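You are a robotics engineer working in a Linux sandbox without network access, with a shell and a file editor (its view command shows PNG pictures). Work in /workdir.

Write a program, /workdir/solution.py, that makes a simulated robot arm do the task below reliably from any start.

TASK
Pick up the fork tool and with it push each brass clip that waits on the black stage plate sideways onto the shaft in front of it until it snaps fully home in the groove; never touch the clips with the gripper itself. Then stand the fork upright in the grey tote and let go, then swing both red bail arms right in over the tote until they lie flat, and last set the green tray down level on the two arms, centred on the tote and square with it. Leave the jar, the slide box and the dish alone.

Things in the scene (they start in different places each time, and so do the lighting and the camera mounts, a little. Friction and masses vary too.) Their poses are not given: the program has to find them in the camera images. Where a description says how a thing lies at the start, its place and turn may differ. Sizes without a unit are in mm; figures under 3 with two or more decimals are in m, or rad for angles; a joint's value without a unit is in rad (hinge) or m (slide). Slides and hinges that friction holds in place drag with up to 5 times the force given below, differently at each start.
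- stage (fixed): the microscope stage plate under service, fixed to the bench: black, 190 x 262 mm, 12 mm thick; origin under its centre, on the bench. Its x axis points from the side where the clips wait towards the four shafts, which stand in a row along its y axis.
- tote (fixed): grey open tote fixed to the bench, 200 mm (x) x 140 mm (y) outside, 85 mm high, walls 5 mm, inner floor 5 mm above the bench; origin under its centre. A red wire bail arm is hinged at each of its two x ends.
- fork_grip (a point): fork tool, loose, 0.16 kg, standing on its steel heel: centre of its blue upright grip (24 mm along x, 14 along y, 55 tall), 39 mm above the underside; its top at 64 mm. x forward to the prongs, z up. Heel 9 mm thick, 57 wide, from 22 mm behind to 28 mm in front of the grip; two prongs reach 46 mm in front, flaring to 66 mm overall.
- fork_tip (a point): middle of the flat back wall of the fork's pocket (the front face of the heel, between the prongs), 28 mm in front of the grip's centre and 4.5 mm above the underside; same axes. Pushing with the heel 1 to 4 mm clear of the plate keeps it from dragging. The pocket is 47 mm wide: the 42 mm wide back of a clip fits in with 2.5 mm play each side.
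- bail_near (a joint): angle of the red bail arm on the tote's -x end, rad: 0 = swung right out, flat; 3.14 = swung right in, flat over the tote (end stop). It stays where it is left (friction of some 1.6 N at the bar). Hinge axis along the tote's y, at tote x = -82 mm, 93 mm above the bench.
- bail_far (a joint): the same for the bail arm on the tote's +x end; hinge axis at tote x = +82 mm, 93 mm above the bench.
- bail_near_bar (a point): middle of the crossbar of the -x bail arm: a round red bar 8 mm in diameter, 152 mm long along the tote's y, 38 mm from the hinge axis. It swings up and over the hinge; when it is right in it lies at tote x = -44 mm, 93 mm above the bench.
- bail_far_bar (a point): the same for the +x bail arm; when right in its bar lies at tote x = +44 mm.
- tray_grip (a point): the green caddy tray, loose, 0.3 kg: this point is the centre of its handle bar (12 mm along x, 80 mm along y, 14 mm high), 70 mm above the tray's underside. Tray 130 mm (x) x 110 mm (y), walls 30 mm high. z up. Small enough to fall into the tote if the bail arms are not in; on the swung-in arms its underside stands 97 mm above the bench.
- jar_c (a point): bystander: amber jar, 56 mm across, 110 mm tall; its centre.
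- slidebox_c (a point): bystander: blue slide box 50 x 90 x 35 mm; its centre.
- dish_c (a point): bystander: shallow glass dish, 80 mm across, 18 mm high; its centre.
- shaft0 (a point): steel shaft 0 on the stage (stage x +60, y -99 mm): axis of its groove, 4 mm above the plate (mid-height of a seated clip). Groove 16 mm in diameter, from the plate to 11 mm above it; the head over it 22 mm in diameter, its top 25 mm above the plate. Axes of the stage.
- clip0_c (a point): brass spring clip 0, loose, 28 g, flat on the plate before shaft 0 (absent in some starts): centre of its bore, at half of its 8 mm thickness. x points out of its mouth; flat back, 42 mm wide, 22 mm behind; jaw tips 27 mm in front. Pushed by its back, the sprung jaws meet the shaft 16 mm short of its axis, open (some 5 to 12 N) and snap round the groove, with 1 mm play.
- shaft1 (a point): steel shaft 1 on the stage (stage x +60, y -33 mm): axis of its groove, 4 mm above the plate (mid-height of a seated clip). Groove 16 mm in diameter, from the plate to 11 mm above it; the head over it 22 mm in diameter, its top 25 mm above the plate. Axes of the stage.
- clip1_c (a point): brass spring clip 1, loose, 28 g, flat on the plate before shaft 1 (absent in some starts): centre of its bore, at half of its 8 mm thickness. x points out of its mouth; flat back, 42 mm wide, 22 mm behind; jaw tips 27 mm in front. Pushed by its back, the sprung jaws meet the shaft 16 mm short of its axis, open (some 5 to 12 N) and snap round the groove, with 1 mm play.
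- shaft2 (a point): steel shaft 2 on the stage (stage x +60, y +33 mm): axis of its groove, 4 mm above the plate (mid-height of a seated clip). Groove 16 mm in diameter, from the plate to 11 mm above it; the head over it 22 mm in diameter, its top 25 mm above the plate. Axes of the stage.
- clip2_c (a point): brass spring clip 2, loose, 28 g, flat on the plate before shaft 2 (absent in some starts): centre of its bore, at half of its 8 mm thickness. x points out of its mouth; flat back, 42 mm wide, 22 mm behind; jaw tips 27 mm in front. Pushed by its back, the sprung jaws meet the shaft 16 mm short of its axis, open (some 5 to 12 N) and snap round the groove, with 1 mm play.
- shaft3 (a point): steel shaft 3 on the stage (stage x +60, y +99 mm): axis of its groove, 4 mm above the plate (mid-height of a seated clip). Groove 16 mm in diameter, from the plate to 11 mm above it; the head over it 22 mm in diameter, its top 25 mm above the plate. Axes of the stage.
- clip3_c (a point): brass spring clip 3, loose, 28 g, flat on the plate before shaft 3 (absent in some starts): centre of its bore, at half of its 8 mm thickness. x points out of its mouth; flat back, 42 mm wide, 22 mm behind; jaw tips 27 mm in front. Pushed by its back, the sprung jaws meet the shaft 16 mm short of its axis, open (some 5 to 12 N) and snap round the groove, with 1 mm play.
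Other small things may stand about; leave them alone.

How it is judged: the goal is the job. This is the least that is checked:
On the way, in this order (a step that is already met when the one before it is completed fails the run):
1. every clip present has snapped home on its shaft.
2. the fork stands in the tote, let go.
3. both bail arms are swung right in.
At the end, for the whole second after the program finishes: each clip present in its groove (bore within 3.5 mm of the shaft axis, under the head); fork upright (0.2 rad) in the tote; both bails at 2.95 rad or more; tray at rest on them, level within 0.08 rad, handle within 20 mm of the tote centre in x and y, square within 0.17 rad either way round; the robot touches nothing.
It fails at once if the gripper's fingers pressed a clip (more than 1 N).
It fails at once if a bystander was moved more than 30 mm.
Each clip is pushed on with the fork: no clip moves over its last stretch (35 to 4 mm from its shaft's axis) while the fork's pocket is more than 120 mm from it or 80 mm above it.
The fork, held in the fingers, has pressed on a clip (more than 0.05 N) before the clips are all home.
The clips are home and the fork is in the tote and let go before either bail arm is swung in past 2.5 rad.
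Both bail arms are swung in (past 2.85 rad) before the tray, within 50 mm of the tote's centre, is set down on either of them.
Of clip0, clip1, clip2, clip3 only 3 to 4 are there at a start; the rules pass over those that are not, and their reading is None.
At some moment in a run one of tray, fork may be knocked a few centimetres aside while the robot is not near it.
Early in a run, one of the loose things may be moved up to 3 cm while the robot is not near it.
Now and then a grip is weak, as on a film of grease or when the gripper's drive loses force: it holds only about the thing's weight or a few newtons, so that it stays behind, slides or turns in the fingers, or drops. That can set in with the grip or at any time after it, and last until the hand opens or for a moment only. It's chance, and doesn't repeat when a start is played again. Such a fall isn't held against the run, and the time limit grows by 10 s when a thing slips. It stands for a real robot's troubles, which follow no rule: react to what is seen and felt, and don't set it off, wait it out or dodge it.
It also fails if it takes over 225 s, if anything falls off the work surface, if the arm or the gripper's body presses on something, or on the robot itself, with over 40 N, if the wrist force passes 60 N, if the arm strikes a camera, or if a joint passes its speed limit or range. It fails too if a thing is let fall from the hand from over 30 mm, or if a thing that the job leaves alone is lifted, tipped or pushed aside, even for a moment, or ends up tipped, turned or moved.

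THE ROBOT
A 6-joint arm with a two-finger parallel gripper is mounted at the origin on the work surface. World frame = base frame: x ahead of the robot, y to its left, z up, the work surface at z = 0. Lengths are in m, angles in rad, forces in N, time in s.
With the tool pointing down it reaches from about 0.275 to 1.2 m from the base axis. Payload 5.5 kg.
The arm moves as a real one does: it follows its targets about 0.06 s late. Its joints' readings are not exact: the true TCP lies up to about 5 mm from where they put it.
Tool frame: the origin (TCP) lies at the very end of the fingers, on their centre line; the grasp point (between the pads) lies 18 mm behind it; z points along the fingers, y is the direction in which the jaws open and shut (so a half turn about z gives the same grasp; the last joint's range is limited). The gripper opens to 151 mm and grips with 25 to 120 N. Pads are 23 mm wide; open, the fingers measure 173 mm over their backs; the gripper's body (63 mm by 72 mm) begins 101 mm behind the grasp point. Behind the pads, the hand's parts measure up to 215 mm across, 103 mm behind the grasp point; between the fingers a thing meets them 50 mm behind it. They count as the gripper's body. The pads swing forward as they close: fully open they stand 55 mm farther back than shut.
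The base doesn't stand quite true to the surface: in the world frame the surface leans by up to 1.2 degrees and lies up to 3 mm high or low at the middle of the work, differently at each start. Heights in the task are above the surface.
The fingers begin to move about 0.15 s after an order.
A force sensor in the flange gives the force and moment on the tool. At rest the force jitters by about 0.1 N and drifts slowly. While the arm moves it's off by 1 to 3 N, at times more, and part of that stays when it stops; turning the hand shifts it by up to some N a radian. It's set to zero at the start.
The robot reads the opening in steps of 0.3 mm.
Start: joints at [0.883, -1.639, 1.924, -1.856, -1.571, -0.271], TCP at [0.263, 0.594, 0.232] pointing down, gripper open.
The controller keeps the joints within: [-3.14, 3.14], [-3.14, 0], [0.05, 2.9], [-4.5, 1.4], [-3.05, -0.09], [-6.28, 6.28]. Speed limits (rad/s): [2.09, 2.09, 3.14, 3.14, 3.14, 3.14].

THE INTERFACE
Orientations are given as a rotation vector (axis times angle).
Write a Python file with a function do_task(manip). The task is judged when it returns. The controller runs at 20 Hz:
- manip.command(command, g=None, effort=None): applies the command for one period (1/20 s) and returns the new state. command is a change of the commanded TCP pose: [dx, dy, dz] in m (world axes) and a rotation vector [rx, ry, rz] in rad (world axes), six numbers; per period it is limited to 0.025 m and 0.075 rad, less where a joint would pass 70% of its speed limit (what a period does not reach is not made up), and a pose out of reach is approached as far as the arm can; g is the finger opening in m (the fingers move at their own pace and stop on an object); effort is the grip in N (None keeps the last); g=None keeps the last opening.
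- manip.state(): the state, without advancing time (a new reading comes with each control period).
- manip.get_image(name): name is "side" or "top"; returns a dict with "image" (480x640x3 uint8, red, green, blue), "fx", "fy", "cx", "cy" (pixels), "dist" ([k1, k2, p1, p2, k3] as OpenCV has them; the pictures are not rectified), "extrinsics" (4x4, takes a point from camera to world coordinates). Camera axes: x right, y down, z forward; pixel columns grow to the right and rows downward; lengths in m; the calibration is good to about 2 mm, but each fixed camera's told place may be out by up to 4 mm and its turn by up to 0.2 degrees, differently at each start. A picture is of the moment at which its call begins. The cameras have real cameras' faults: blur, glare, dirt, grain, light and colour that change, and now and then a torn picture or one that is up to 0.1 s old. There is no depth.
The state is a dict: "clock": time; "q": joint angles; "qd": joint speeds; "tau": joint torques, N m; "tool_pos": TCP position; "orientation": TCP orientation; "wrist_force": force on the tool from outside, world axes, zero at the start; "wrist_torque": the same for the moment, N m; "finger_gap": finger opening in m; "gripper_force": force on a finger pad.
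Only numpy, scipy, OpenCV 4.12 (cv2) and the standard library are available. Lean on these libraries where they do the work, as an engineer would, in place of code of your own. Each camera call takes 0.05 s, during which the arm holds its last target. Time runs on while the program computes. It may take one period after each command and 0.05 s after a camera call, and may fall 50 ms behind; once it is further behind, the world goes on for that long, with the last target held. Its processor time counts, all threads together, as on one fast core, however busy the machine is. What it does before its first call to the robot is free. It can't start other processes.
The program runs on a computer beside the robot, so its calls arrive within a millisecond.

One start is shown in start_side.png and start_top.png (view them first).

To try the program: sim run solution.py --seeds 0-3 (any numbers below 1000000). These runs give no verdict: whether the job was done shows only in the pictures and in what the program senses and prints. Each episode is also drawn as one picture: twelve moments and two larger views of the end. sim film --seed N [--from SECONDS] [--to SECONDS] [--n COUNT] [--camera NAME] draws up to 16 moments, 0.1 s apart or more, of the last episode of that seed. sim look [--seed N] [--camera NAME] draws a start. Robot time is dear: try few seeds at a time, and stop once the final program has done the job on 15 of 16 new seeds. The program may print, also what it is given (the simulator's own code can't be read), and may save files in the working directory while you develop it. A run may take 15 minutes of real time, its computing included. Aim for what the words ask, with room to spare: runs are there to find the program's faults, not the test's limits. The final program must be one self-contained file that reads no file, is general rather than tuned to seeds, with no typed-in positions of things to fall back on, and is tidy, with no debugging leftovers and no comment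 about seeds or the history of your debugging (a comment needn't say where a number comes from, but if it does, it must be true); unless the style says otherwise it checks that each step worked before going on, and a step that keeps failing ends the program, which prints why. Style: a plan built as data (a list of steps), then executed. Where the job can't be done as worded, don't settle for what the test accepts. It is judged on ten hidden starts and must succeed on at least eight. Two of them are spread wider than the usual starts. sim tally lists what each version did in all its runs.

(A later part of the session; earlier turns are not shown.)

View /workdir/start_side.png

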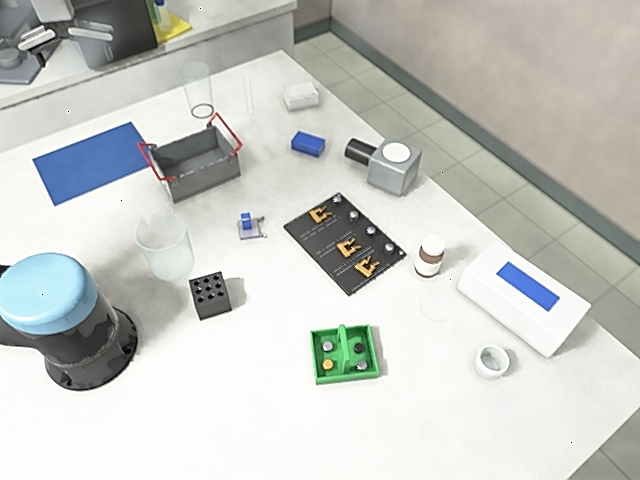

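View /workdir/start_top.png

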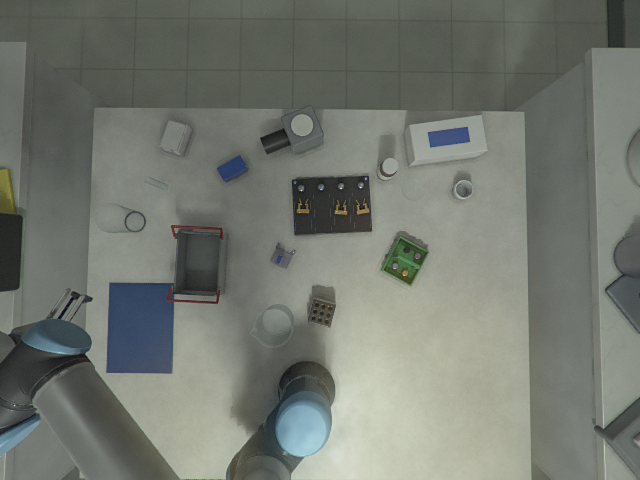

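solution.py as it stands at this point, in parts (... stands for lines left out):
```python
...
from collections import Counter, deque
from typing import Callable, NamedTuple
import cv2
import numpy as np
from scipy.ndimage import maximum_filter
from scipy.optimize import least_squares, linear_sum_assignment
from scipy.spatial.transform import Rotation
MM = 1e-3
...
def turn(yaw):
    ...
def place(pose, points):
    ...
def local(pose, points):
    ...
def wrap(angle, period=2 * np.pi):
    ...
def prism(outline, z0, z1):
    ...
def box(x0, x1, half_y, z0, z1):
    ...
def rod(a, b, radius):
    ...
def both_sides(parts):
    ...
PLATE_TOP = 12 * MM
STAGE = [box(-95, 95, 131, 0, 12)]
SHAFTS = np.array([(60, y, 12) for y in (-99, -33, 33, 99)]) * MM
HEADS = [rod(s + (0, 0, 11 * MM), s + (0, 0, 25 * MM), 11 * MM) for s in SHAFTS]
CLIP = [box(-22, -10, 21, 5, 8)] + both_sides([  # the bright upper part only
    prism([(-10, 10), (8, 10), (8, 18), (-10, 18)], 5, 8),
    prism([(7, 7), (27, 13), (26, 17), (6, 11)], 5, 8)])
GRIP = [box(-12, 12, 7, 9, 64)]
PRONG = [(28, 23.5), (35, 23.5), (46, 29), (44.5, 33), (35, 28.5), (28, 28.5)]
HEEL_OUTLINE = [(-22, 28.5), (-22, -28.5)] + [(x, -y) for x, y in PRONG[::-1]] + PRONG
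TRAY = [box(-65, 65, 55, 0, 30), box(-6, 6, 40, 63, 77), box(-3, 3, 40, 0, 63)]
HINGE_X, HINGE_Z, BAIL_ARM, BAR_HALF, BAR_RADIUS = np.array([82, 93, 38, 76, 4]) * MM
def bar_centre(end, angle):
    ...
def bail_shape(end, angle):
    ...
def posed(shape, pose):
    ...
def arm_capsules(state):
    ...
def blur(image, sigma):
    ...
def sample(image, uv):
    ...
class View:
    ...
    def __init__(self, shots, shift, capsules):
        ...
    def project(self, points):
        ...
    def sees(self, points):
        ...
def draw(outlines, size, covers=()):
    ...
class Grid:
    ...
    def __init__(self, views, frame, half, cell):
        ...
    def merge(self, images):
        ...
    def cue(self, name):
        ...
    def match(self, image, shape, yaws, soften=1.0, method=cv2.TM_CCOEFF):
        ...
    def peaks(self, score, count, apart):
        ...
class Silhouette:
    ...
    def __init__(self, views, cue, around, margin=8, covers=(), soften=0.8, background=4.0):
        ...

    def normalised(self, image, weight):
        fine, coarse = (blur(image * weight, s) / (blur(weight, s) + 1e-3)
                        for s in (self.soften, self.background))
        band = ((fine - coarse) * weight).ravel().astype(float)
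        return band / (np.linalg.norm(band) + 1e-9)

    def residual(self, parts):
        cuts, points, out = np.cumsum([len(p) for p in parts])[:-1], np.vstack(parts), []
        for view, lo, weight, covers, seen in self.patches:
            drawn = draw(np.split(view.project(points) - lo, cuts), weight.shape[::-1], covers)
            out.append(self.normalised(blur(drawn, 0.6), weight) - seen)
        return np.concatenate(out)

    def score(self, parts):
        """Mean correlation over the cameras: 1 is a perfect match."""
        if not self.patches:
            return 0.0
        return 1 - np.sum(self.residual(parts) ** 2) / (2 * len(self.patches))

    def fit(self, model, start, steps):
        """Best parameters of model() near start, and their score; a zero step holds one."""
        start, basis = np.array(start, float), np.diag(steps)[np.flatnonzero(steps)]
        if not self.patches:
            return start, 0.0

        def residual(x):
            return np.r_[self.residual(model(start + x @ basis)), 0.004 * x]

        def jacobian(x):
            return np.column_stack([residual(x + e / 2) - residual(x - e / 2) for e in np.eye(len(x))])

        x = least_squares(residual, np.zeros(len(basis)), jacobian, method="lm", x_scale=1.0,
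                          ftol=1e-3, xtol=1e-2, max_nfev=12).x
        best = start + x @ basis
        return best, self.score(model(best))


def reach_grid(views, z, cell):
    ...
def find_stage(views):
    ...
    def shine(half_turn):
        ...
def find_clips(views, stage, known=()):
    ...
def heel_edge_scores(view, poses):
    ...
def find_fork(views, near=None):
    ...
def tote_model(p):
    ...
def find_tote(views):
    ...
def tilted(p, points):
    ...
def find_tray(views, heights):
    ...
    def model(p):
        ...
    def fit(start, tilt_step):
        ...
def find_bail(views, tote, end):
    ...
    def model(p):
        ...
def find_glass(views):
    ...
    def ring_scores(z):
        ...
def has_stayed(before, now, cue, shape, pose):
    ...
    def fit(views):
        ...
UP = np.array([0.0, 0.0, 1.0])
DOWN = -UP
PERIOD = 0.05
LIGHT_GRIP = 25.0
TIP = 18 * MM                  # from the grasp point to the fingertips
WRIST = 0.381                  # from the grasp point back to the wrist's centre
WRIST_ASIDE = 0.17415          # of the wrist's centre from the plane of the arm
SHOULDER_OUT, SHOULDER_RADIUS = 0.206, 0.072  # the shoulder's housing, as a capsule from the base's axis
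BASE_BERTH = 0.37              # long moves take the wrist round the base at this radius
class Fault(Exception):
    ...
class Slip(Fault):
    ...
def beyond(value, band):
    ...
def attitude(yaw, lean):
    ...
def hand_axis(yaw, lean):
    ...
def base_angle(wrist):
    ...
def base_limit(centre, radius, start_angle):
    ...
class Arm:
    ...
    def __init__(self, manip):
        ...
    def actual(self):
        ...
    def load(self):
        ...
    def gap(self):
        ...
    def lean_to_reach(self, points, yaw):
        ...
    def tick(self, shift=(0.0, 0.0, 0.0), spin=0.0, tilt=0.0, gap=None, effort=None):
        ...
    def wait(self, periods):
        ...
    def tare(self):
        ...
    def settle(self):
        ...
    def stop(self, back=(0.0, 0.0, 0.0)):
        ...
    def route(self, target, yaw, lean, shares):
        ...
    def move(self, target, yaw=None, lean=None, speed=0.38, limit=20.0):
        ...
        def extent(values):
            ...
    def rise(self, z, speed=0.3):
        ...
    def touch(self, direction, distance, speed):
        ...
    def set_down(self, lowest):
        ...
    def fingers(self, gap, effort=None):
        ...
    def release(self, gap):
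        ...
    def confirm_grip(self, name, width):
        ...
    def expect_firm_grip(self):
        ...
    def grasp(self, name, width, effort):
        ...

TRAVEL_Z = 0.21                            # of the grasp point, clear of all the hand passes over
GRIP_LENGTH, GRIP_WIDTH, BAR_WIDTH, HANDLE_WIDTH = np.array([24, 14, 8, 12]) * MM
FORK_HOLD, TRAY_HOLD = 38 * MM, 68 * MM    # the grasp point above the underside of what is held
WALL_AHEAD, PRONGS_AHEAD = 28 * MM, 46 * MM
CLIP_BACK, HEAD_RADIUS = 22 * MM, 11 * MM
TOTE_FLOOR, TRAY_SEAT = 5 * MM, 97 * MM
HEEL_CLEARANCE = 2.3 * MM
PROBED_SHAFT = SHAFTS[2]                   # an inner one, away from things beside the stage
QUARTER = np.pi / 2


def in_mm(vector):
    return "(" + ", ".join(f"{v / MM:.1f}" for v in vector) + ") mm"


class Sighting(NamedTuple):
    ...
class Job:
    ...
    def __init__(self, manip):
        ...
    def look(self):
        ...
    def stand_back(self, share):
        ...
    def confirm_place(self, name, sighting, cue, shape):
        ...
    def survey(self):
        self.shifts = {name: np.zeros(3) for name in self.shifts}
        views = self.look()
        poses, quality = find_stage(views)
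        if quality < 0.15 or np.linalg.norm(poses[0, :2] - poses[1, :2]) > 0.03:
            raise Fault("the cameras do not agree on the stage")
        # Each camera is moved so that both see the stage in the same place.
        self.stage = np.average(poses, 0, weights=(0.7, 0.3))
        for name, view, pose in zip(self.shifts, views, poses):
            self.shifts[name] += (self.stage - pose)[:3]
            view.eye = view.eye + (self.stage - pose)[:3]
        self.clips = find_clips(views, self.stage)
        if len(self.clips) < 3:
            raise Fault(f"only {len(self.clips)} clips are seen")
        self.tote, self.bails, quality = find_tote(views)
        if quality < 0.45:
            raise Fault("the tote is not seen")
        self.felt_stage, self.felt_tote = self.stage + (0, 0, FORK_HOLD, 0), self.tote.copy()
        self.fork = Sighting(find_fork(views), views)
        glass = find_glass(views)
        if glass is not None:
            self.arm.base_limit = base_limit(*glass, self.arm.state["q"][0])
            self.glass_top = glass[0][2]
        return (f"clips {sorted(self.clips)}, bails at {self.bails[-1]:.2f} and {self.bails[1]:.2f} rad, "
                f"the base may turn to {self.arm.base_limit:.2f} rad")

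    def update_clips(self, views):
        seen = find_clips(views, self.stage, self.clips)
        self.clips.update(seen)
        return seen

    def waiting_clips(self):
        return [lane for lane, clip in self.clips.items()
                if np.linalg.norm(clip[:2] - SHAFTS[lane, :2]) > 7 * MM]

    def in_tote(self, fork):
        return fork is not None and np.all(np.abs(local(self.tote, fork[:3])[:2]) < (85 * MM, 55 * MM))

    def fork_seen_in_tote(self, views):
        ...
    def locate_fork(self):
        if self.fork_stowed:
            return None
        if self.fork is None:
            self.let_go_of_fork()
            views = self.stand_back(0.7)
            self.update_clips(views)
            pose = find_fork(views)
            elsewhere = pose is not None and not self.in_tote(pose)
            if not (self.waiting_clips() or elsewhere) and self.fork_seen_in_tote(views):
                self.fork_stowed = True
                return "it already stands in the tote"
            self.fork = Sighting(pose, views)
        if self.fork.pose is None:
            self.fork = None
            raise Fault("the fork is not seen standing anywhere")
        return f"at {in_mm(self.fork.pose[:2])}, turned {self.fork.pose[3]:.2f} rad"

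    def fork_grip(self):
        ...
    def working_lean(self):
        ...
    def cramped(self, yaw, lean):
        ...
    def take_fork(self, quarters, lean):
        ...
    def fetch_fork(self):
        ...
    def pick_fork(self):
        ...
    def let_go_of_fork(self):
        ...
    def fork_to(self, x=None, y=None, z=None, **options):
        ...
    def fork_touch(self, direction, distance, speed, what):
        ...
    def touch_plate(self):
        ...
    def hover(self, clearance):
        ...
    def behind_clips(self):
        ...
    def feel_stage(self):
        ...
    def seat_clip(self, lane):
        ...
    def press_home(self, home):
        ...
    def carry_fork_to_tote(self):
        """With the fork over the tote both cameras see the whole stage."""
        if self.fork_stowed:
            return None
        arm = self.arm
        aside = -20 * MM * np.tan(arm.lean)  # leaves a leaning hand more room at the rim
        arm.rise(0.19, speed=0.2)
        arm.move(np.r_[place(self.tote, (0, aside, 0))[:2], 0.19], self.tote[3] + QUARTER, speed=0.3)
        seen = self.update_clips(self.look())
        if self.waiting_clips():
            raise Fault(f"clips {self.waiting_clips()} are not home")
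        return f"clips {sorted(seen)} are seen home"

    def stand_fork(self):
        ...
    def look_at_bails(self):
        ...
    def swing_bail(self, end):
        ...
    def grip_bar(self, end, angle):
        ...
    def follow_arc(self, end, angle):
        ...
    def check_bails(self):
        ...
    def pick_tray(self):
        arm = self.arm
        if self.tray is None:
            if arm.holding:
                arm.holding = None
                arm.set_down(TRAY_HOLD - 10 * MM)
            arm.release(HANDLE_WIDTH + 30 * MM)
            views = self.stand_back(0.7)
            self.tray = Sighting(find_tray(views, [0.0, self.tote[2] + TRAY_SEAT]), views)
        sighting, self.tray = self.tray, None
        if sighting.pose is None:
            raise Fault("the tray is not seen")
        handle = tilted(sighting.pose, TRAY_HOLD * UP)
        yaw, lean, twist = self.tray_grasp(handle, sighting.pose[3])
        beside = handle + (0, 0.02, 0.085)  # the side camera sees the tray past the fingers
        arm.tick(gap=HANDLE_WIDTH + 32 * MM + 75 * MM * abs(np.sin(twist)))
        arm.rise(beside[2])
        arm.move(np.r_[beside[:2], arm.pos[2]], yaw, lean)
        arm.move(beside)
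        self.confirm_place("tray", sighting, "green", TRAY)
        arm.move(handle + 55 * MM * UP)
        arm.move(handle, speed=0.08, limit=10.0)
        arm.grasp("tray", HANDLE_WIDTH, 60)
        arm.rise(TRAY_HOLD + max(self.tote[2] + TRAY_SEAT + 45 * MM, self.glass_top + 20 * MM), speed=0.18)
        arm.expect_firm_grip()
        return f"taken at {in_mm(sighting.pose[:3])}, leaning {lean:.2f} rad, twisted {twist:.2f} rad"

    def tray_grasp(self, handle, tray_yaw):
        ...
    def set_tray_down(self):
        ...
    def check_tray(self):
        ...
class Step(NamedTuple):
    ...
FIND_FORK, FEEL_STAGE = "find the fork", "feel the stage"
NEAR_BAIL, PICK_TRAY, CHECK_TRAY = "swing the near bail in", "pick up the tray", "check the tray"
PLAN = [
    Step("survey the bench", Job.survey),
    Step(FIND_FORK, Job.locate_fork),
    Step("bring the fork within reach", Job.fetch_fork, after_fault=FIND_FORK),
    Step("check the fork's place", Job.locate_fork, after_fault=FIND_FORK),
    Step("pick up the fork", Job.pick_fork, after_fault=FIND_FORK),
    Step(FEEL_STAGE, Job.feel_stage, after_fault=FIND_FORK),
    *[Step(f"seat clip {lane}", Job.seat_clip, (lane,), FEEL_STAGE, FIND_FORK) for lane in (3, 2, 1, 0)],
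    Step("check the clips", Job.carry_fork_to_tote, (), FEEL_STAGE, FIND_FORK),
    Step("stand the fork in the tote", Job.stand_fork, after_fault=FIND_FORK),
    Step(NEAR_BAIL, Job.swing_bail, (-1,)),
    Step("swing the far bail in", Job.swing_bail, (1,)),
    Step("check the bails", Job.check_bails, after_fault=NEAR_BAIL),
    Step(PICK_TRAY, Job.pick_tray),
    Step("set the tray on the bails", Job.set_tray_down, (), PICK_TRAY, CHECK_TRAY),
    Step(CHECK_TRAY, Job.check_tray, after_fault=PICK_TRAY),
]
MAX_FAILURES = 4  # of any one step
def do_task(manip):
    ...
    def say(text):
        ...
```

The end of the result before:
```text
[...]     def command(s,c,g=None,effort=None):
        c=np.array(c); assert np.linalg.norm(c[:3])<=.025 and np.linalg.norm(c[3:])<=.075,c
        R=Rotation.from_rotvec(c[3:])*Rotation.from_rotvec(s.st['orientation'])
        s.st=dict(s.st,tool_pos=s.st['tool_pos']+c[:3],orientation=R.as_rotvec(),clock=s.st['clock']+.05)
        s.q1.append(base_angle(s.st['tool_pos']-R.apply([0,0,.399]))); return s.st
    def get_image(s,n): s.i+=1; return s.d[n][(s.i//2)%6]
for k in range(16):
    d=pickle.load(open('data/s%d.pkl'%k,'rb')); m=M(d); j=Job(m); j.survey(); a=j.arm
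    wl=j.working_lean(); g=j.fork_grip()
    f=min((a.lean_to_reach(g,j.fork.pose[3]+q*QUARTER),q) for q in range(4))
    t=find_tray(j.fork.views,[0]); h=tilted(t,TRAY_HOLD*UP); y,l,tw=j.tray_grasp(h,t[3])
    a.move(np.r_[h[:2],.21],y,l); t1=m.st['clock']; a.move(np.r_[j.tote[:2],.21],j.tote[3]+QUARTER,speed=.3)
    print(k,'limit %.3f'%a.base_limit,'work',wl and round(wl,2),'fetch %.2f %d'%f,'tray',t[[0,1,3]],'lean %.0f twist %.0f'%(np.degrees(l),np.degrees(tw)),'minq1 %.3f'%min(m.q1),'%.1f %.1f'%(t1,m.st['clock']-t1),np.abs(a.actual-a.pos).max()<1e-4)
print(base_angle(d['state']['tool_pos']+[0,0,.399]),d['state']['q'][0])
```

```bash
cd /workdir && cat solution.py > dev.py && echo "
PLAN=[s for s in PLAN][:11]; MAX_FAILURES=1" >> dev.py && cat devtail.py >> dev.py && sim run dev.py --seeds 105 | tee o_105.txt; mv data/$(grep -o 'r_[0-9]*.pkl' o_105.txt) data/run105.pkl; sim film --seed 106 --from 93.5 --to 118.9 --n 2 --camera top; cat tv.py
```

```text
seed 105: ran (61.03 s, 1.23 s of it while the program computed)
  peaks (forces smoothed over 0.04 s; joint_speed as a share of its limit): {'wrist_N': 16.37, 'joint_speed': 0.39}
  printed:
       0.2 s  survey the bench: clips [0, 1, 3], bails at 0.54 and 0.44 rad, the base may turn to -0.59 rad
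       0.2 s  find the fork: at (468.1, -173.0) mm, turned 0.37 rad
       0.2 s  check the fork's place: at (468.1, -173.0) mm, turned 0.37 rad
      10.3 s  pick up the fork: held, leaning 0.30 rad
      24.1 s  feel the stage: felt (-1.4, 0.4, -0.6) mm from where it was seen
      34.0 s  seat clip 3: stop felt +0.7 mm from where it should be, clip seen (3.4, -0.1) mm from the shaft
      44.7 s  seat clip 1: stop felt +1.7 mm from where it should be, clip seen (3.1, 0.5) mm from the shaft
      55.0 s  seat clip 0: stop felt +2.4 mm from where it should be, clip seen (2.5, 0.5) mm from the shaft
      59.0 s  giving up: 'check the clips' failed 1 times, at last because clips [2] are not home
    saved r_1799224410084474996.pkl
seed 105 drawn, picture: /workdir/pics/film_48_105.png
1 run
picture: /workdir/pics/part_3_106.png
import sys,time,pickle
from solution import *
cv2.setNumThreads(1)
np.set_printoptions(precision=3,suppress=True,linewidth=200)
def ov(view,im,parts,pad=10,size=240,hull=True):
    uv=view.project(np.vstack(parts)); c=(uv.min(0)+uv.max(0))/2; h=(np.ptp(uv,axis=0).max()/2+pad); k=size/2/h
    M=np.array([[k,0,size/2-k*c[0]],[0,k,size/2-k*c[1]]]); o=cv2.warpAffine(im,M,(size,size),flags=cv2.INTER_CUBIC)
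    for p in parts:
        q=((view.project(p)-c)*k+size/2)*16; q=q.astype(np.int32)
        cv2.polylines(o,[cv2.convexHull(q) if hull else q],True,(255,255,0),1,cv2.LINE_AA,4)
    return o
if __name__=='__main__':
  rows=[]
  for s in range(int(sys.argv[1]),int(sys.argv[2])):
    d=pickle.load(open('data/s%d.pkl'%s,'rb')); T=[time.process_time()]
    tick=lambda:T.append(time.process_time())
    V=[View(d[c][:5],0,arm_capsules(d['state'])) for c in ('top','side')]; tick()
    poses,q=find_stage(V); tick()
    st=np.array([.65,.35])@poses
    for v,p in zip(V,poses): v.eye=v.eye+(st-p)[:3]
    print(s,'stage',st,round(q,2),(poses[0]-poses[1])*1e3)
    cl=find_clips(V,st); tick(); print('  clips',{k:((c-np.r_[SHAFTS[k],0])*[1e3,1e3,0,1])[[0,1,3]].round(2).tolist() for k,c in cl.items()})
    fk,q=find_fork(V); tick(); print('  fork',fk,round(q,2),[[str(x) for x in y] for y in vis.DBG]); vis.DBG.clear()
    to,an,q=find_tote(V); tick(); print('  tote',to,np.array(list(an.values())),round(q,2))
    tr,q=find_tray(V); tick(); print('  tray',tr,np.array(vis.DBG),np.diff(T)); vis.DBG.clear()
    row=[]
    for v,c in zip(V,('top','side')):
        im=np.mean([x['image'] for x in d[c]],0).astype(np.uint8)[:,:,::-1].copy()
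        row+=[ov(v,im,posed(STAGE+HEADS+sum([posed(CLIP,c) for c in cl.values()],[]),st),3),
          ov(v,im,posed([prism(HEEL_OUTLINE,9,9)[:14],GRIP[0][4:]],fk),6,hull=False),
          ov(v,im,tote_model(np.r_[to,an[-1],an[1]])+posed([box(-100,100,70,85,85)],to),3),ov(v,im,posed(TRAY[:2],tr),4)]
    rows.append(np.hstack(row))
  cv2.imwrite(sys.argv[3],np.vstack(rows))
```

```bash
cd /workdir && cat > cq.py <<'P'
# clip candidate scores over all stored looks
import sys,pickle
import solution as S
from tv import *
def views_of(look,shifts):
    st,o=look
    return [View([dict(x,image=cv2.imdecode(x['image'],1))]*3,s,arm_capsules(st)) for x,s in zip(o,shifts)]
def setup(looks):
    V=views_of(looks[0],[0,0]); poses,q=find_stage(V); st=np.average(poses,0,weights=(.7,.3))
    return st,[(st-p)[:3] for p in poses]
def cands(views,stage):
    grid = Grid(views, stage + (0, 0, 19 * MM, 0), (0.11, 0.145), 2 * MM)
    brass = grid.cue("brass")
    score, yaw = grid.match(brass - blur(brass, 15), CLIP, np.arange(-0.9, 0.91, 0.15))
    out=[]
    for index in grid.peaks(score, len(SHAFTS), 35 * MM):
        guess = np.r_[grid.points[index][:2], stage[2] + PLATE_TOP, yaw[index]]
        outline = Silhouette(views, "brass", posed(CLIP, guess), 3, posed(HEADS, stage), 1.0)
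        pose, quality = outline.fit(lambda p: posed(CLIP, p), guess, [MM, MM, 0, 0.05])
        out.append((local(stage,pose[:3])[:2]*1e3,pose[3]-stage[3],quality,score[index],len(outline.patches)))
    return out
if __name__=='__main__':
  for s in sys.argv[1:]:
    looks=pickle.load(open('data/run%s.pkl'%s,'rb'))[1]; st,sh=setup(looks)
    for i,l in enumerate(looks):
        c=cands(views_of(l,sh),st)
        print(s,i,'%5.1f'%l[0]['clock'],' | '.join('(%4.0f %4.0f %5.2f) q%.2f s%5.1f n%d'%(*p,y,q,sc,n) for p,y,q,sc,n in c))
P
OMP_NUM_THREADS=1 python3 cq.py 105 1 4; python3 - <<'P'
import pickle,cv2,numpy as np
from cq import *
looks=pickle.load(open('/workdir/data/run105.pkl','rb'))[1]; st,sh=setup(looks)
rows=[]
for i in (0,len(looks)-1):
    V=views_of(looks[i],sh); r=[]
    for v,x in zip(V,looks[i][1]):
        im=cv2.imdecode(x['image'],1)[:,:,::-1].copy()
        r.append(ov(v,im,posed(STAGE,st),5,380))
        b=np.clip(128+v.cues['brass']*200,0,255).astype(np.uint8)
        r.append(ov(v,cv2.cvtColor(b,cv2.COLOR_GRAY2BGR),posed(STAGE,st),5,380))
    rows.append(np.hstack(r))
cv2.imwrite('/workdir/z.png',np.vstack(rows))
P
```

View /workdir/z.png

View /workdir/pics/part_3_106.png

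```text
105 0   0.2 (  -2  100  0.11) q0.89 s 42.8 n2 | (   1  -34  0.10) q0.80 s 33.0 n2 | (  -4 -101  0.03) q0.68 s 26.1 n2 | ( -18  128  0.92) q0.30 s  9.0 n2
105 1   5.9 (  -1  100  0.10) q0.96 s 63.2 n1 | (   2  -35  0.10) q0.96 s 53.6 n1 | (  -3 -101  0.02) q0.96 s 46.0 n1 | ( -20 -132 -0.93) q0.28 s 12.2 n1
105 2  12.2 (  -1  100  0.07) q0.95 s 35.1 n1 | (   1  -34  0.11) q0.80 s 32.4 n2 | (  -4 -101  0.00) q0.67 s 25.3 n2 | (  -8   67 -1.27) q0.32 s 10.9 n2
105 3  34.0 (  63   99 -0.01) q0.87 s 33.7 n2 | (   1  -34  0.11) q0.80 s 32.2 n2 | (  -5 -101  0.02) q0.67 s 24.8 n2 | (  47  130  0.86) q0.31 s 11.1 n2
105 4  44.7 (  64   99 -0.01) q0.87 s 33.6 n2 | (  63  -32 -0.00) q0.79 s 27.7 n2 | (  -5 -101  0.02) q0.68 s 25.4 n2 | (  46  130  0.92) q0.55 s 11.5 n1
105 5  55.0 (  63   98 -0.04) q0.94 s 42.1 n1 | (  64  -33 -0.01) q0.82 s 28.0 n2 | (  62  -98  0.02) q0.70 s 25.3 n2 | (  38  121  1.02) q0.46 s 13.5 n1
105 6  59.0 (  63   99 -0.01) q0.87 s 34.4 n2 | (  64  -33 -0.01) q0.80 s 29.3 n2 | (  63  -98  0.01) q0.71 s 26.4 n2 | (  47  130  0.85) q0.31 s 11.4 n2
1 0   0.2 (  -7  -98 -0.05) q0.92 s 43.2 n2 | (  -2  -37  0.03) q0.92 s 42.3 n2 | (  -7   38 -0.02) q0.94 s 42.1 n2 | ( -24 -130 -0.91) q0.26 s  9.9 n2
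1 1   4.8 (  -7  -98 -0.02) q0.92 s 46.0 n2 | (  -2  -37  0.03) q0.92 s 42.5 n2 | (  -7   38 -0.02) q0.94 s 38.2 n2 | ( -23 -128 -0.89) q0.26 s 10.3 n2
1 2  19.4 (  -2  -37  0.02) q0.93 s 45.6 n2 | (  -7   38 -0.02) q0.94 s 45.2 n2 | (  -7  -98 -0.02) q0.92 s 44.4 n2 | ( -24 -130 -0.92) q0.26 s 10.0 n2
1 3  23.9 (  -2  -37  0.02) q0.92 s 49.7 n2 | (  -7   38 -0.02) q0.93 s 48.3 n2 | (  -7  -98 -0.04) q0.92 s 44.6 n2 | ( -23   67  0.94) q0.32 s 10.2 n1
1 4  29.2 (  -7  -98 -0.02) q0.92 s 46.6 n2 | (  -2  -37  0.03) q0.92 s 40.3 n2 | (  -6   39 -0.02) q0.93 s 35.0 n1 | ( -23 -129 -0.90) q0.27 s 11.0 n2
1 5  51.3 (  -7  -98 -0.04) q0.93 s 45.6 n2 | (  -2  -37  0.02) q0.92 s 38.1 n2 | (  60   34 -0.02) q0.92 s 37.1 n2 | (  43   65  0.93) q0.39 s 11.4 n1
1 6  61.4 (  -7  -98 -0.05) q0.95 s 39.0 n2 | (  60  -33 -0.01) q0.91 s 36.3 n2 | (  60   34 -0.03) q0.87 s 27.8 n2 | (  44    3 -0.83) q0.25 s 11.3 n1
1 7  71.8 (  60   33 -0.02) q0.96 s 39.1 n1 | (  59  -97  0.01) q0.86 s 34.3 n1 | (  60  -33 -0.02) q0.90 s 30.1 n2 | (  45    2 -0.84) q0.34 s 12.2 n1
1 8  75.8 (  60   34 -0.02) q0.92 s 37.4 n2 | (  60  -33 -0.01) q0.92 s 37.3 n2 | (  60  -98  0.00) q0.92 s 37.1 n2 | (  44   64  0.90) q0.33 s 11.6 n2
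1 9  84.9 (  60   34 -0.02) q0.92 s 35.7 n2 | (  60  -98  0.01) q0.92 s 34.9 n2 | (  60  -33 -0.01) q0.92 s 34.5 n2 | (  44   65  0.90) q0.33 s 11.0 n2
1 10 110.4 (  60   34 -0.01) q0.92 s 35.8 n2 | (  60  -98  0.01) q0.92 s 34.8 n2 | (  60  -33 -0.01) q0.92 s 34.5 n2 | (  44   65  0.90) q0.33 s 11.0 n2
1 11 115.7 (  60   33 -0.02) q0.95 s 37.0 n1 | (  60  -33 -0.01) q0.96 s 35.0 n1 | (  60  -97  0.04) q0.88 s 34.1 n2 | (  44    2 -0.86) q0.31 s 10.3 n1
1 12 132.4 (  60   34 -0.02) q0.92 s 32.4 n2 | (  60  -33 -0.01) q0.92 s 31.9 n2 | (  60  -98  0.01) q0.91 s 31.4 n2 | (  44   65  0.90) q0.32 s  9.4 n2
4 0   0.2 (  -1  -99 -0.11) q0.92 s 36.4 n2 | (   5  -32 -0.02) q0.91 s 36.3 n2 | (  -5   37 -0.05) q0.91 s 35.4 n2 | (   7  104  0.05) q0.92 s 34.0 n2
4 1   6.1 (   8  104  0.03) q0.97 s 38.0 n1 | (  -5   37 -0.04) q0.97 s 37.2 n1 | (  -1 -100 -0.13) q0.91 s 36.7 n2 | (   5  -32 -0.02) q0.91 s 35.3 n2
4 2  10.7 (  -1  -99 -0.11) q0.92 s 36.3 n2 | (   5  -32 -0.01) q0.91 s 36.1 n2 | (  -5   37 -0.05) q0.90 s 35.2 n2 | (   7  104  0.03) q0.91 s 34.1 n2
4 3  15.1 (  -1  -99 -0.13) q0.92 s 36.1 n2 | (   7  105  0.01) q0.85 s 35.9 n2 | (   5  -32 -0.02) q0.91 s 34.3 n2 | (  -5   37 -0.05) q0.90 s 34.0 n2
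4 4  21.4 (   5  -32 -0.01) q0.91 s 35.4 n2 | (  -1 -100 -0.12) q0.93 s 34.8 n2 | (   8  104  0.01) q0.88 s 29.7 n2 | (  -5   37 -0.06) q0.90 s 28.5 n2
4 5  43.8 (   5  -32 -0.01) q0.90 s 34.8 n2 | (  -5   37 -0.05) q0.91 s 34.4 n2 | (  -1 -100 -0.13) q0.92 s 34.2 n2 | (  60   99  0.02) q0.90 s 27.8 n2
4 6  53.8 (   5  -32 -0.02) q0.91 s 35.7 n2 | (  -1  -99 -0.12) q0.91 s 34.7 n2 | (  60   34  0.00) q0.89 s 27.4 n2 | (  60  100  0.01) q0.89 s 23.4 n2
4 7  63.8 (  -1  -99 -0.13) q0.93 s 35.4 n2 | (  60  -32 -0.00) q0.89 s 27.9 n2 | (  60  100  0.01) q0.90 s 27.0 n2 | (  61   35  0.01) q0.89 s 22.4 n2
4 8  73.8 (  60   99  0.04) q0.95 s 33.1 n1 | (  61  -98  0.03) q0.89 s 29.7 n2 | (  60   35  0.01) q0.88 s 26.6 n2 | (  61  -32  0.01) q0.87 s 22.3 n2
4 9  77.8 (  60  -98  0.03) q0.90 s 30.0 n2 | (  60  100  0.01) q0.89 s 28.2 n2 | (  60  -32  0.01) q0.89 s 28.0 n2 | (  60   35  0.00) q0.88 s 27.4 n2
4 10  86.7 (  61  -98  0.03) q0.90 s 30.8 n2 | (  60  -32  0.01) q0.89 s 28.4 n2 | (  60   35 -0.00) q0.89 s 27.9 n2 | (  60  100  0.02) q0.90 s 27.9 n2
4 11 111.4 (  60  -98  0.03) q0.91 s 30.7 n2 | (  60  -32  0.01) q0.89 s 28.1 n2 | (  60   35 -0.00) q0.89 s 28.0 n2 | (  60  100  0.01) q0.89 s 27.4 n2
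4 12 117.1 (  60   34 -0.00) q0.95 s 45.2 n1 | (  60   99  0.04) q0.95 s 43.1 n1 | (  60  -33  0.00) q0.96 s 37.0 n1 | (  60  -99  0.02) q0.95 s 33.9 n1
4 13 133.8 (  60  -98  0.03) q0.90 s 30.3 n2 | (  60  -32  0.01) q0.88 s 27.9 n2 | (  60   35  0.01) q0.88 s 27.2 n2 | (  60  100  0.01) q0.89 s 27.1 n2
```

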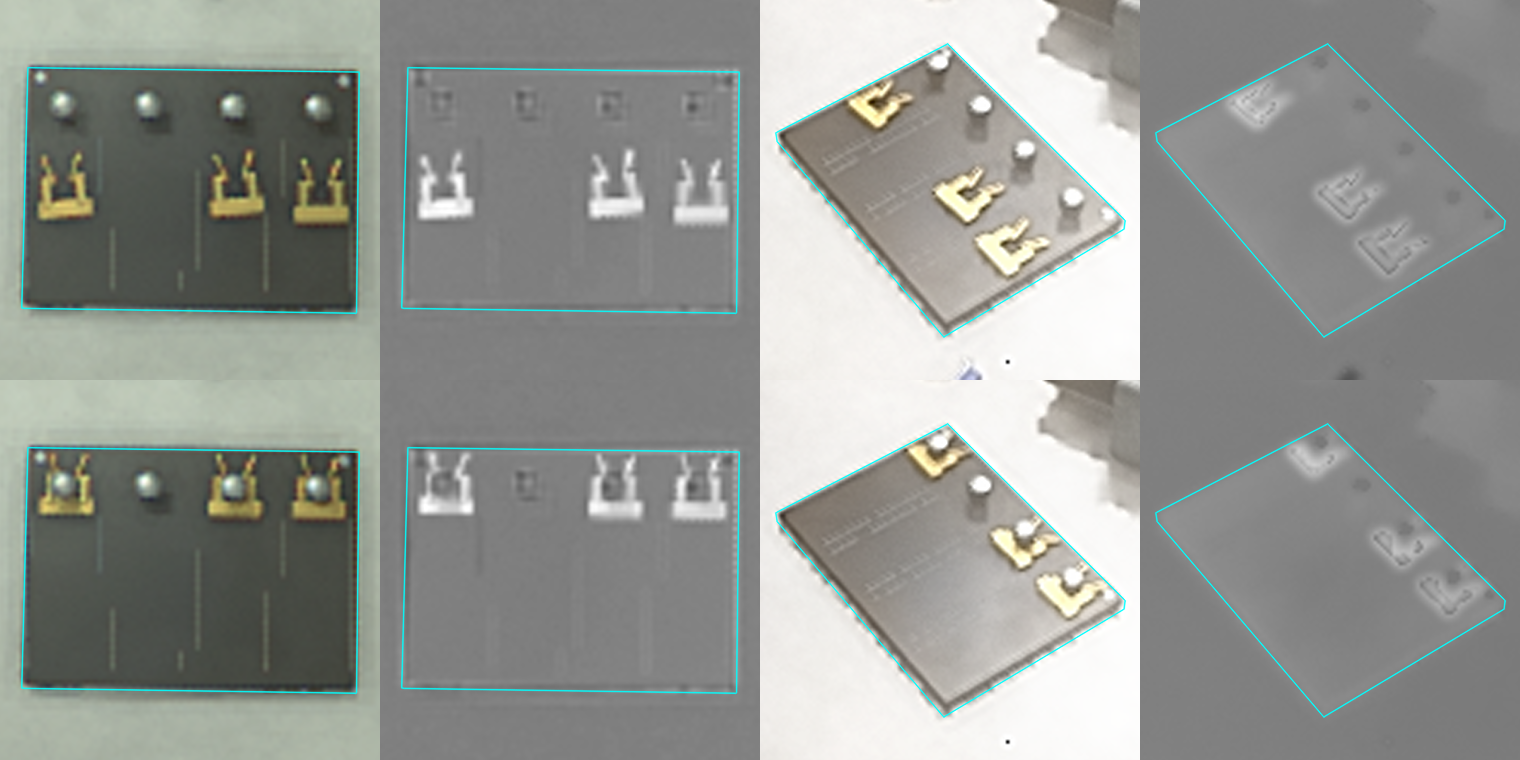

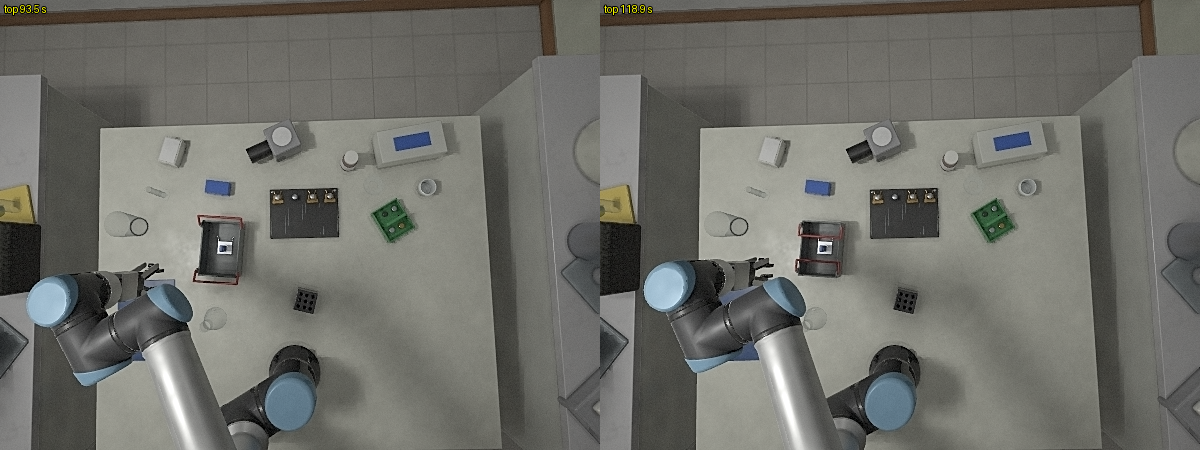

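```bash
cd /workdir && python3 - <<'P'
s=open('solution.py').read()
old=s[s.index("    def residual(self, parts):"):s.index("    def fit(self, model, start, steps):")]
new='''    def differences(self, parts):
        """The model less the picture, for each camera that sees it."""
        cuts, points, out = np.cumsum([len(p) for p in parts])[:-1], np.vstack(parts), []
        for view, lo, weight, covers, seen in self.patches:
            drawn = draw(np.split(view.project(points) - lo, cuts), weight.shape[::-1], covers)
            out.append(self.normalised(blur(drawn, 0.6), weight) - seen)
        return out

    def scores(self, parts):
        """Each camera's correlation with the model: 1 is a perfect match."""
        return [1 - d @ d / 2 for d in self.differences(parts)] or [0.0]

    def score(self, parts):
        return np.mean(self.scores(parts))

'''
s=s.replace(old,new)
s=s.replace("return np.r_[self.residual(model(start + x @ basis)), 0.004 * x]","return np.concatenate(self.differences(model(start + x @ basis)) + [0.004 * x])")
open('solution.py','w').write(s)
c=open('cq.py').read()
c=c.replace("quality,score[index],len(outline.patches)))","max(outline.scores(posed(CLIP,pose))),score[index]/score.max(),len(outline.patches)))").replace("s%5.1f","s%5.2f")
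open('cq.py','w').write(c)
P
grep -n "residual" solution.py
for g in "0 1 2 3" "4 5 6 7" "8 9 10 11" "13 14 15 105"; do OMP_NUM_THREADS=1 python3 cq.py $g > cq_${g%% *}.txt & done; wait
cat cq_*.txt | python3 -c "
import sys,re,numpy as np
R=[];F=[]
for l in sys.stdin:
    for m in re.finditer(r'\(\s*(\S+)\s+(\S+)\s+(\S+)\) q(\S+) s\s*(\S+) n(\d)',l):
        x,y,a,q,s,n=map(float,m.groups())
        real=abs(a)<.35 and min(abs(y-v) for v in (-99,-33,33,99))<12 and x>-25
        (R if real else F).append((q,s,n,x,y,a,l[:12]))
print(len(R),len(F))
print('real lowest q');[print(r) for r in sorted(R)[:22]]
print('real lowest s');[print(r) for r in sorted(R,key=lambda r:r[1])[:8]]
print('false highest q');[print(r) for r in sorted(F)[::-1][:10]]
print('false highest s');[print(r) for r in sorted(F,key=lambda r:-r[1])[:6]]
"; cat grab.py
```

```text
268:        def residual(x):
272:            return np.column_stack([residual(x + e / 2) - residual(x - e / 2) for e in np.eye(len(x))])
274:        x = least_squares(residual, np.zeros(len(basis)), jacobian, method="lm", x_scale=1.0,
742 122
real lowest q
(0.0, 0.27, 0.0, 2.0, 97.0, 0.3, '0 5  36.6 ( ')
(0.6, 0.28, 2.0, 17.0, 102.0, -0.0, '8 2  11.7 ( ')
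(0.64, 0.72, 1.0, -5.0, 35.0, 0.2, '3 4  22.8 ( ')
(0.68, 0.38, 1.0, 15.0, 99.0, -0.16, '13 8  42.6 (')
(0.74, 0.75, 1.0, -12.0, -96.0, -0.14, '3 7  65.6 ( ')
(0.76, 0.38, 1.0, 6.0, 101.0, -0.07, '13 5  24.6 (')
(0.77, 0.39, 1.0, 6.0, 101.0, -0.08, '13 2  11.3 (')
(0.77, 0.58, 1.0, -12.0, 40.0, 0.17, '6 4  22.2 ( ')
(0.78, 1.0, 1.0, 6.0, 102.0, 0.03, '0 4  31.6 ( ')
(0.83, 0.58, 1.0, -2.0, 100.0, 0.0, '13 7  37.6 (')
(0.83, 0.7, 1.0, 61.0, -95.0, 0.02, '9 6  64.0 ( ')
(0.83, 0.92, 1.0, -10.0, 37.0, -0.06, '13 8  42.6 (')
(0.83, 1.0, 1.0, -11.0, 36.0, -0.02, '13 4  19.6 (')
(0.83, 1.0, 1.0, -11.0, 37.0, -0.02, '13 7  37.6 (')
(0.84, 0.8, 1.0, 60.0, 36.0, 0.02, '9 4  43.4 ( ')
(0.84, 0.91, 1.0, -10.0, 37.0, -0.07, '13 5  24.6 (')
(0.86, 0.86, 1.0, 61.0, 35.0, 0.03, '0 7  68.0 ( ')
(0.86, 0.88, 1.0, 59.0, -97.0, 0.01, '1 7  71.8 ( ')
(0.86, 0.88, 1.0, 61.0, -31.0, 0.01, '0 8  78.2 ( ')
(0.87, 0.49, 2.0, 9.0, 103.0, -0.13, '2 2  11.6 ( ')
(0.87, 0.75, 2.0, 61.0, 100.0, -0.03, '13 10  76.0 ')
(0.87, 0.8, 2.0, 61.0, 101.0, -0.01, '13 11  86.4 ')
real lowest s
(0.0, 0.27, 0.0, 2.0, 97.0, 0.3, '0 5  36.6 ( ')
(0.6, 0.28, 2.0, 17.0, 102.0, -0.0, '8 2  11.7 ( ')
(0.89, 0.35, 1.0, 64.0, 99.0, 0.05, '15 4  41.9 (')
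(0.76, 0.38, 1.0, 6.0, 101.0, -0.07, '13 5  24.6 (')
(0.68, 0.38, 1.0, 15.0, 99.0, -0.16, '13 8  42.6 (')
(0.77, 0.39, 1.0, 6.0, 101.0, -0.08, '13 2  11.3 (')
(0.92, 0.43, 2.0, 10.0, 103.0, 0.24, '7 4  29.6 ( ')
(0.9, 0.47, 1.0, 1.0, 38.0, 0.22, '15 2  11.0 (')
false highest q
(0.9, 0.55, 1.0, 61.0, -27.0, 1.65, '14 8  73.5 (')
(0.66, 0.25, 1.0, -14.0, 68.0, 0.14, '6 4  22.2 ( ')
(0.55, 0.34, 1.0, 46.0, 130.0, 0.92, '105 4  44.7 ')
(0.46, 0.32, 1.0, 38.0, 121.0, 1.02, '105 5  55.0 ')
(0.43, 0.35, 1.0, 46.0, 133.0, 0.86, '7 6  61.7 ( ')
(0.4, 0.3, 2.0, 45.0, -67.0, 0.93, '8 5  54.9 ( ')
(0.39, 0.25, 1.0, 43.0, 65.0, 0.93, '1 5  51.3 ( ')
(0.38, 0.36, 2.0, 46.0, 131.0, 0.89, '7 8  76.8 ( ')
(0.38, 0.31, 2.0, 45.0, -67.0, 0.93, '8 8  93.3 ( ')
(0.38, 0.31, 2.0, 44.0, 65.0, 0.9, '1 9  84.9 ( ')
false highest s
(0.9, 0.55, 1.0, 61.0, -27.0, 1.65, '14 8  73.5 (')
(0.0, 0.36, 0.0, 54.0, -29.0, -0.45, '2 10 107.7 (')
(0.38, 0.36, 2.0, 46.0, 131.0, 0.89, '7 8  76.8 ( ')
(0.37, 0.36, 2.0, 46.0, 131.0, 0.89, '7 9  85.6 ( ')
(0.37, 0.36, 2.0, 46.0, 131.0, 0.9, '7 10 111.2 (')
(0.43, 0.35, 1.0, 46.0, 133.0, 0.86, '7 6  61.7 ( ')
import numpy as np, pickle, time, os
def do_task(manip):
    out={'state':manip.state(),'side':[],'top':[]}
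    for i in range(6):
        for c in ('side','top'):
            out[c].append(manip.get_image(c))
    n='g_%d.pkl'%time.time_ns()
    print(n)
    pickle.dump(out,open('/workdir/data/'+n,'wb'))
```

```bash
cd /workdir && grep "^14 \(7\|8\|9\|10\) " cq_13.txt; python3 - <<'P'
s=open('solution.py').read()
s=s.replace('''        pose, quality = outline.fit(lambda p: posed(CLIP, p), guess, [MM, MM, 0, 0.05])
        if quality > 0.45:
''','''        pose, _ = outline.fit(lambda p: posed(CLIP, p), guess, [MM, MM, 0, 0.05])
        if max(outline.scores(posed(CLIP, pose))) > 0.72:  # glare may spoil one camera's view
''')
s=s.replace('''        self.clips.update(seen)
        return seen
''','''        self.clips.update(seen)
        return seen

    def recount_clips(self, views):
        """Like update_clips(), for a clear view: a waiting clip that it lacks is not there."""
        seen = self.update_clips(views)
        if len(seen) >= FEWEST_CLIPS:
            for lane in set(self.waiting_clips()) - set(seen):
                del self.clips[lane]
        return seen
''')
s=s.replace('''            views = self.stand_back(0.7)
            self.update_clips(views)
''','''            views = self.stand_back(0.7)
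            self.recount_clips(views)
''')
s=s.replace("        seen = self.update_clips(self.look())\n        if self.waiting_clips():","        seen = self.recount_clips(self.look())\n        if self.waiting_clips():")
s=s.replace("if len(self.clips) < 3:","if len(self.clips) < FEWEST_CLIPS:")
s=s.replace("HEEL_CLEARANCE = 2.3 * MM\n","HEEL_CLEARANCE = 2.3 * MM\nFEWEST_CLIPS = 3\n")
s=s.replace("> 7 * MM]","> 8 * MM]")
open('solution.py','w').write(s)
P
diff v_before_tidy.py solution.py | grep -c . ; grep -n "recount\|FEWEST" solution.py
sim run grab.py --seeds 200-223 > g.txt; python3 - <<'P'
import re,os
t=open('/workdir/g.txt').read()
for b in re.split(r'(?m)^(?=seed \d+:)',t):
    m=re.match(r'seed (\d+):.*?(g_\d+\.pkl)',b,re.S)
    if m: os.rename('/workdir/data/'+m[2],'/workdir/data/s%s.pkl'%m[1])
P
ls data | grep -c "^s2"
```

```text
14 7  69.2 (  63  -99 -0.33) q0.94 s 1.00 n2 | (  63  -32  0.02) q0.93 s 0.93 n2 | (  63   34  0.02) q0.95 s 0.90 n2 | (  62  101  0.04) q0.93 s 0.88 n2
14 8  73.5 (  63   34  0.03) q0.96 s 1.00 n1 | (  62  100  0.03) q0.93 s 0.89 n1 | (  63  -97 -0.30) q0.90 s 0.76 n1 | (  61  -27  1.65) q0.90 s 0.55 n1
14 9  80.8 (  63  -99 -0.33) q0.94 s 1.00 n2 | (  63  -32  0.01) q0.93 s 0.93 n2 | (  63   35  0.02) q0.95 s 0.90 n2 | (  62  101  0.04) q0.93 s 0.88 n2
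14 10  89.5 (  63  -99 -0.33) q0.94 s 1.00 n2 | (  63  -32  0.02) q0.93 s 0.93 n2 | (  63   35  0.02) q0.95 s 0.90 n2 | (  62  101  0.04) q0.93 s 0.87 n2
165
712:FEWEST_CLIPS = 3
782:        if len(self.clips) < FEWEST_CLIPS:
801:    def recount_clips(self, views):
804:        if len(seen) >= FEWEST_CLIPS:
828:            self.recount_clips(views)
1043:        seen = self.recount_clips(self.look())
25
```

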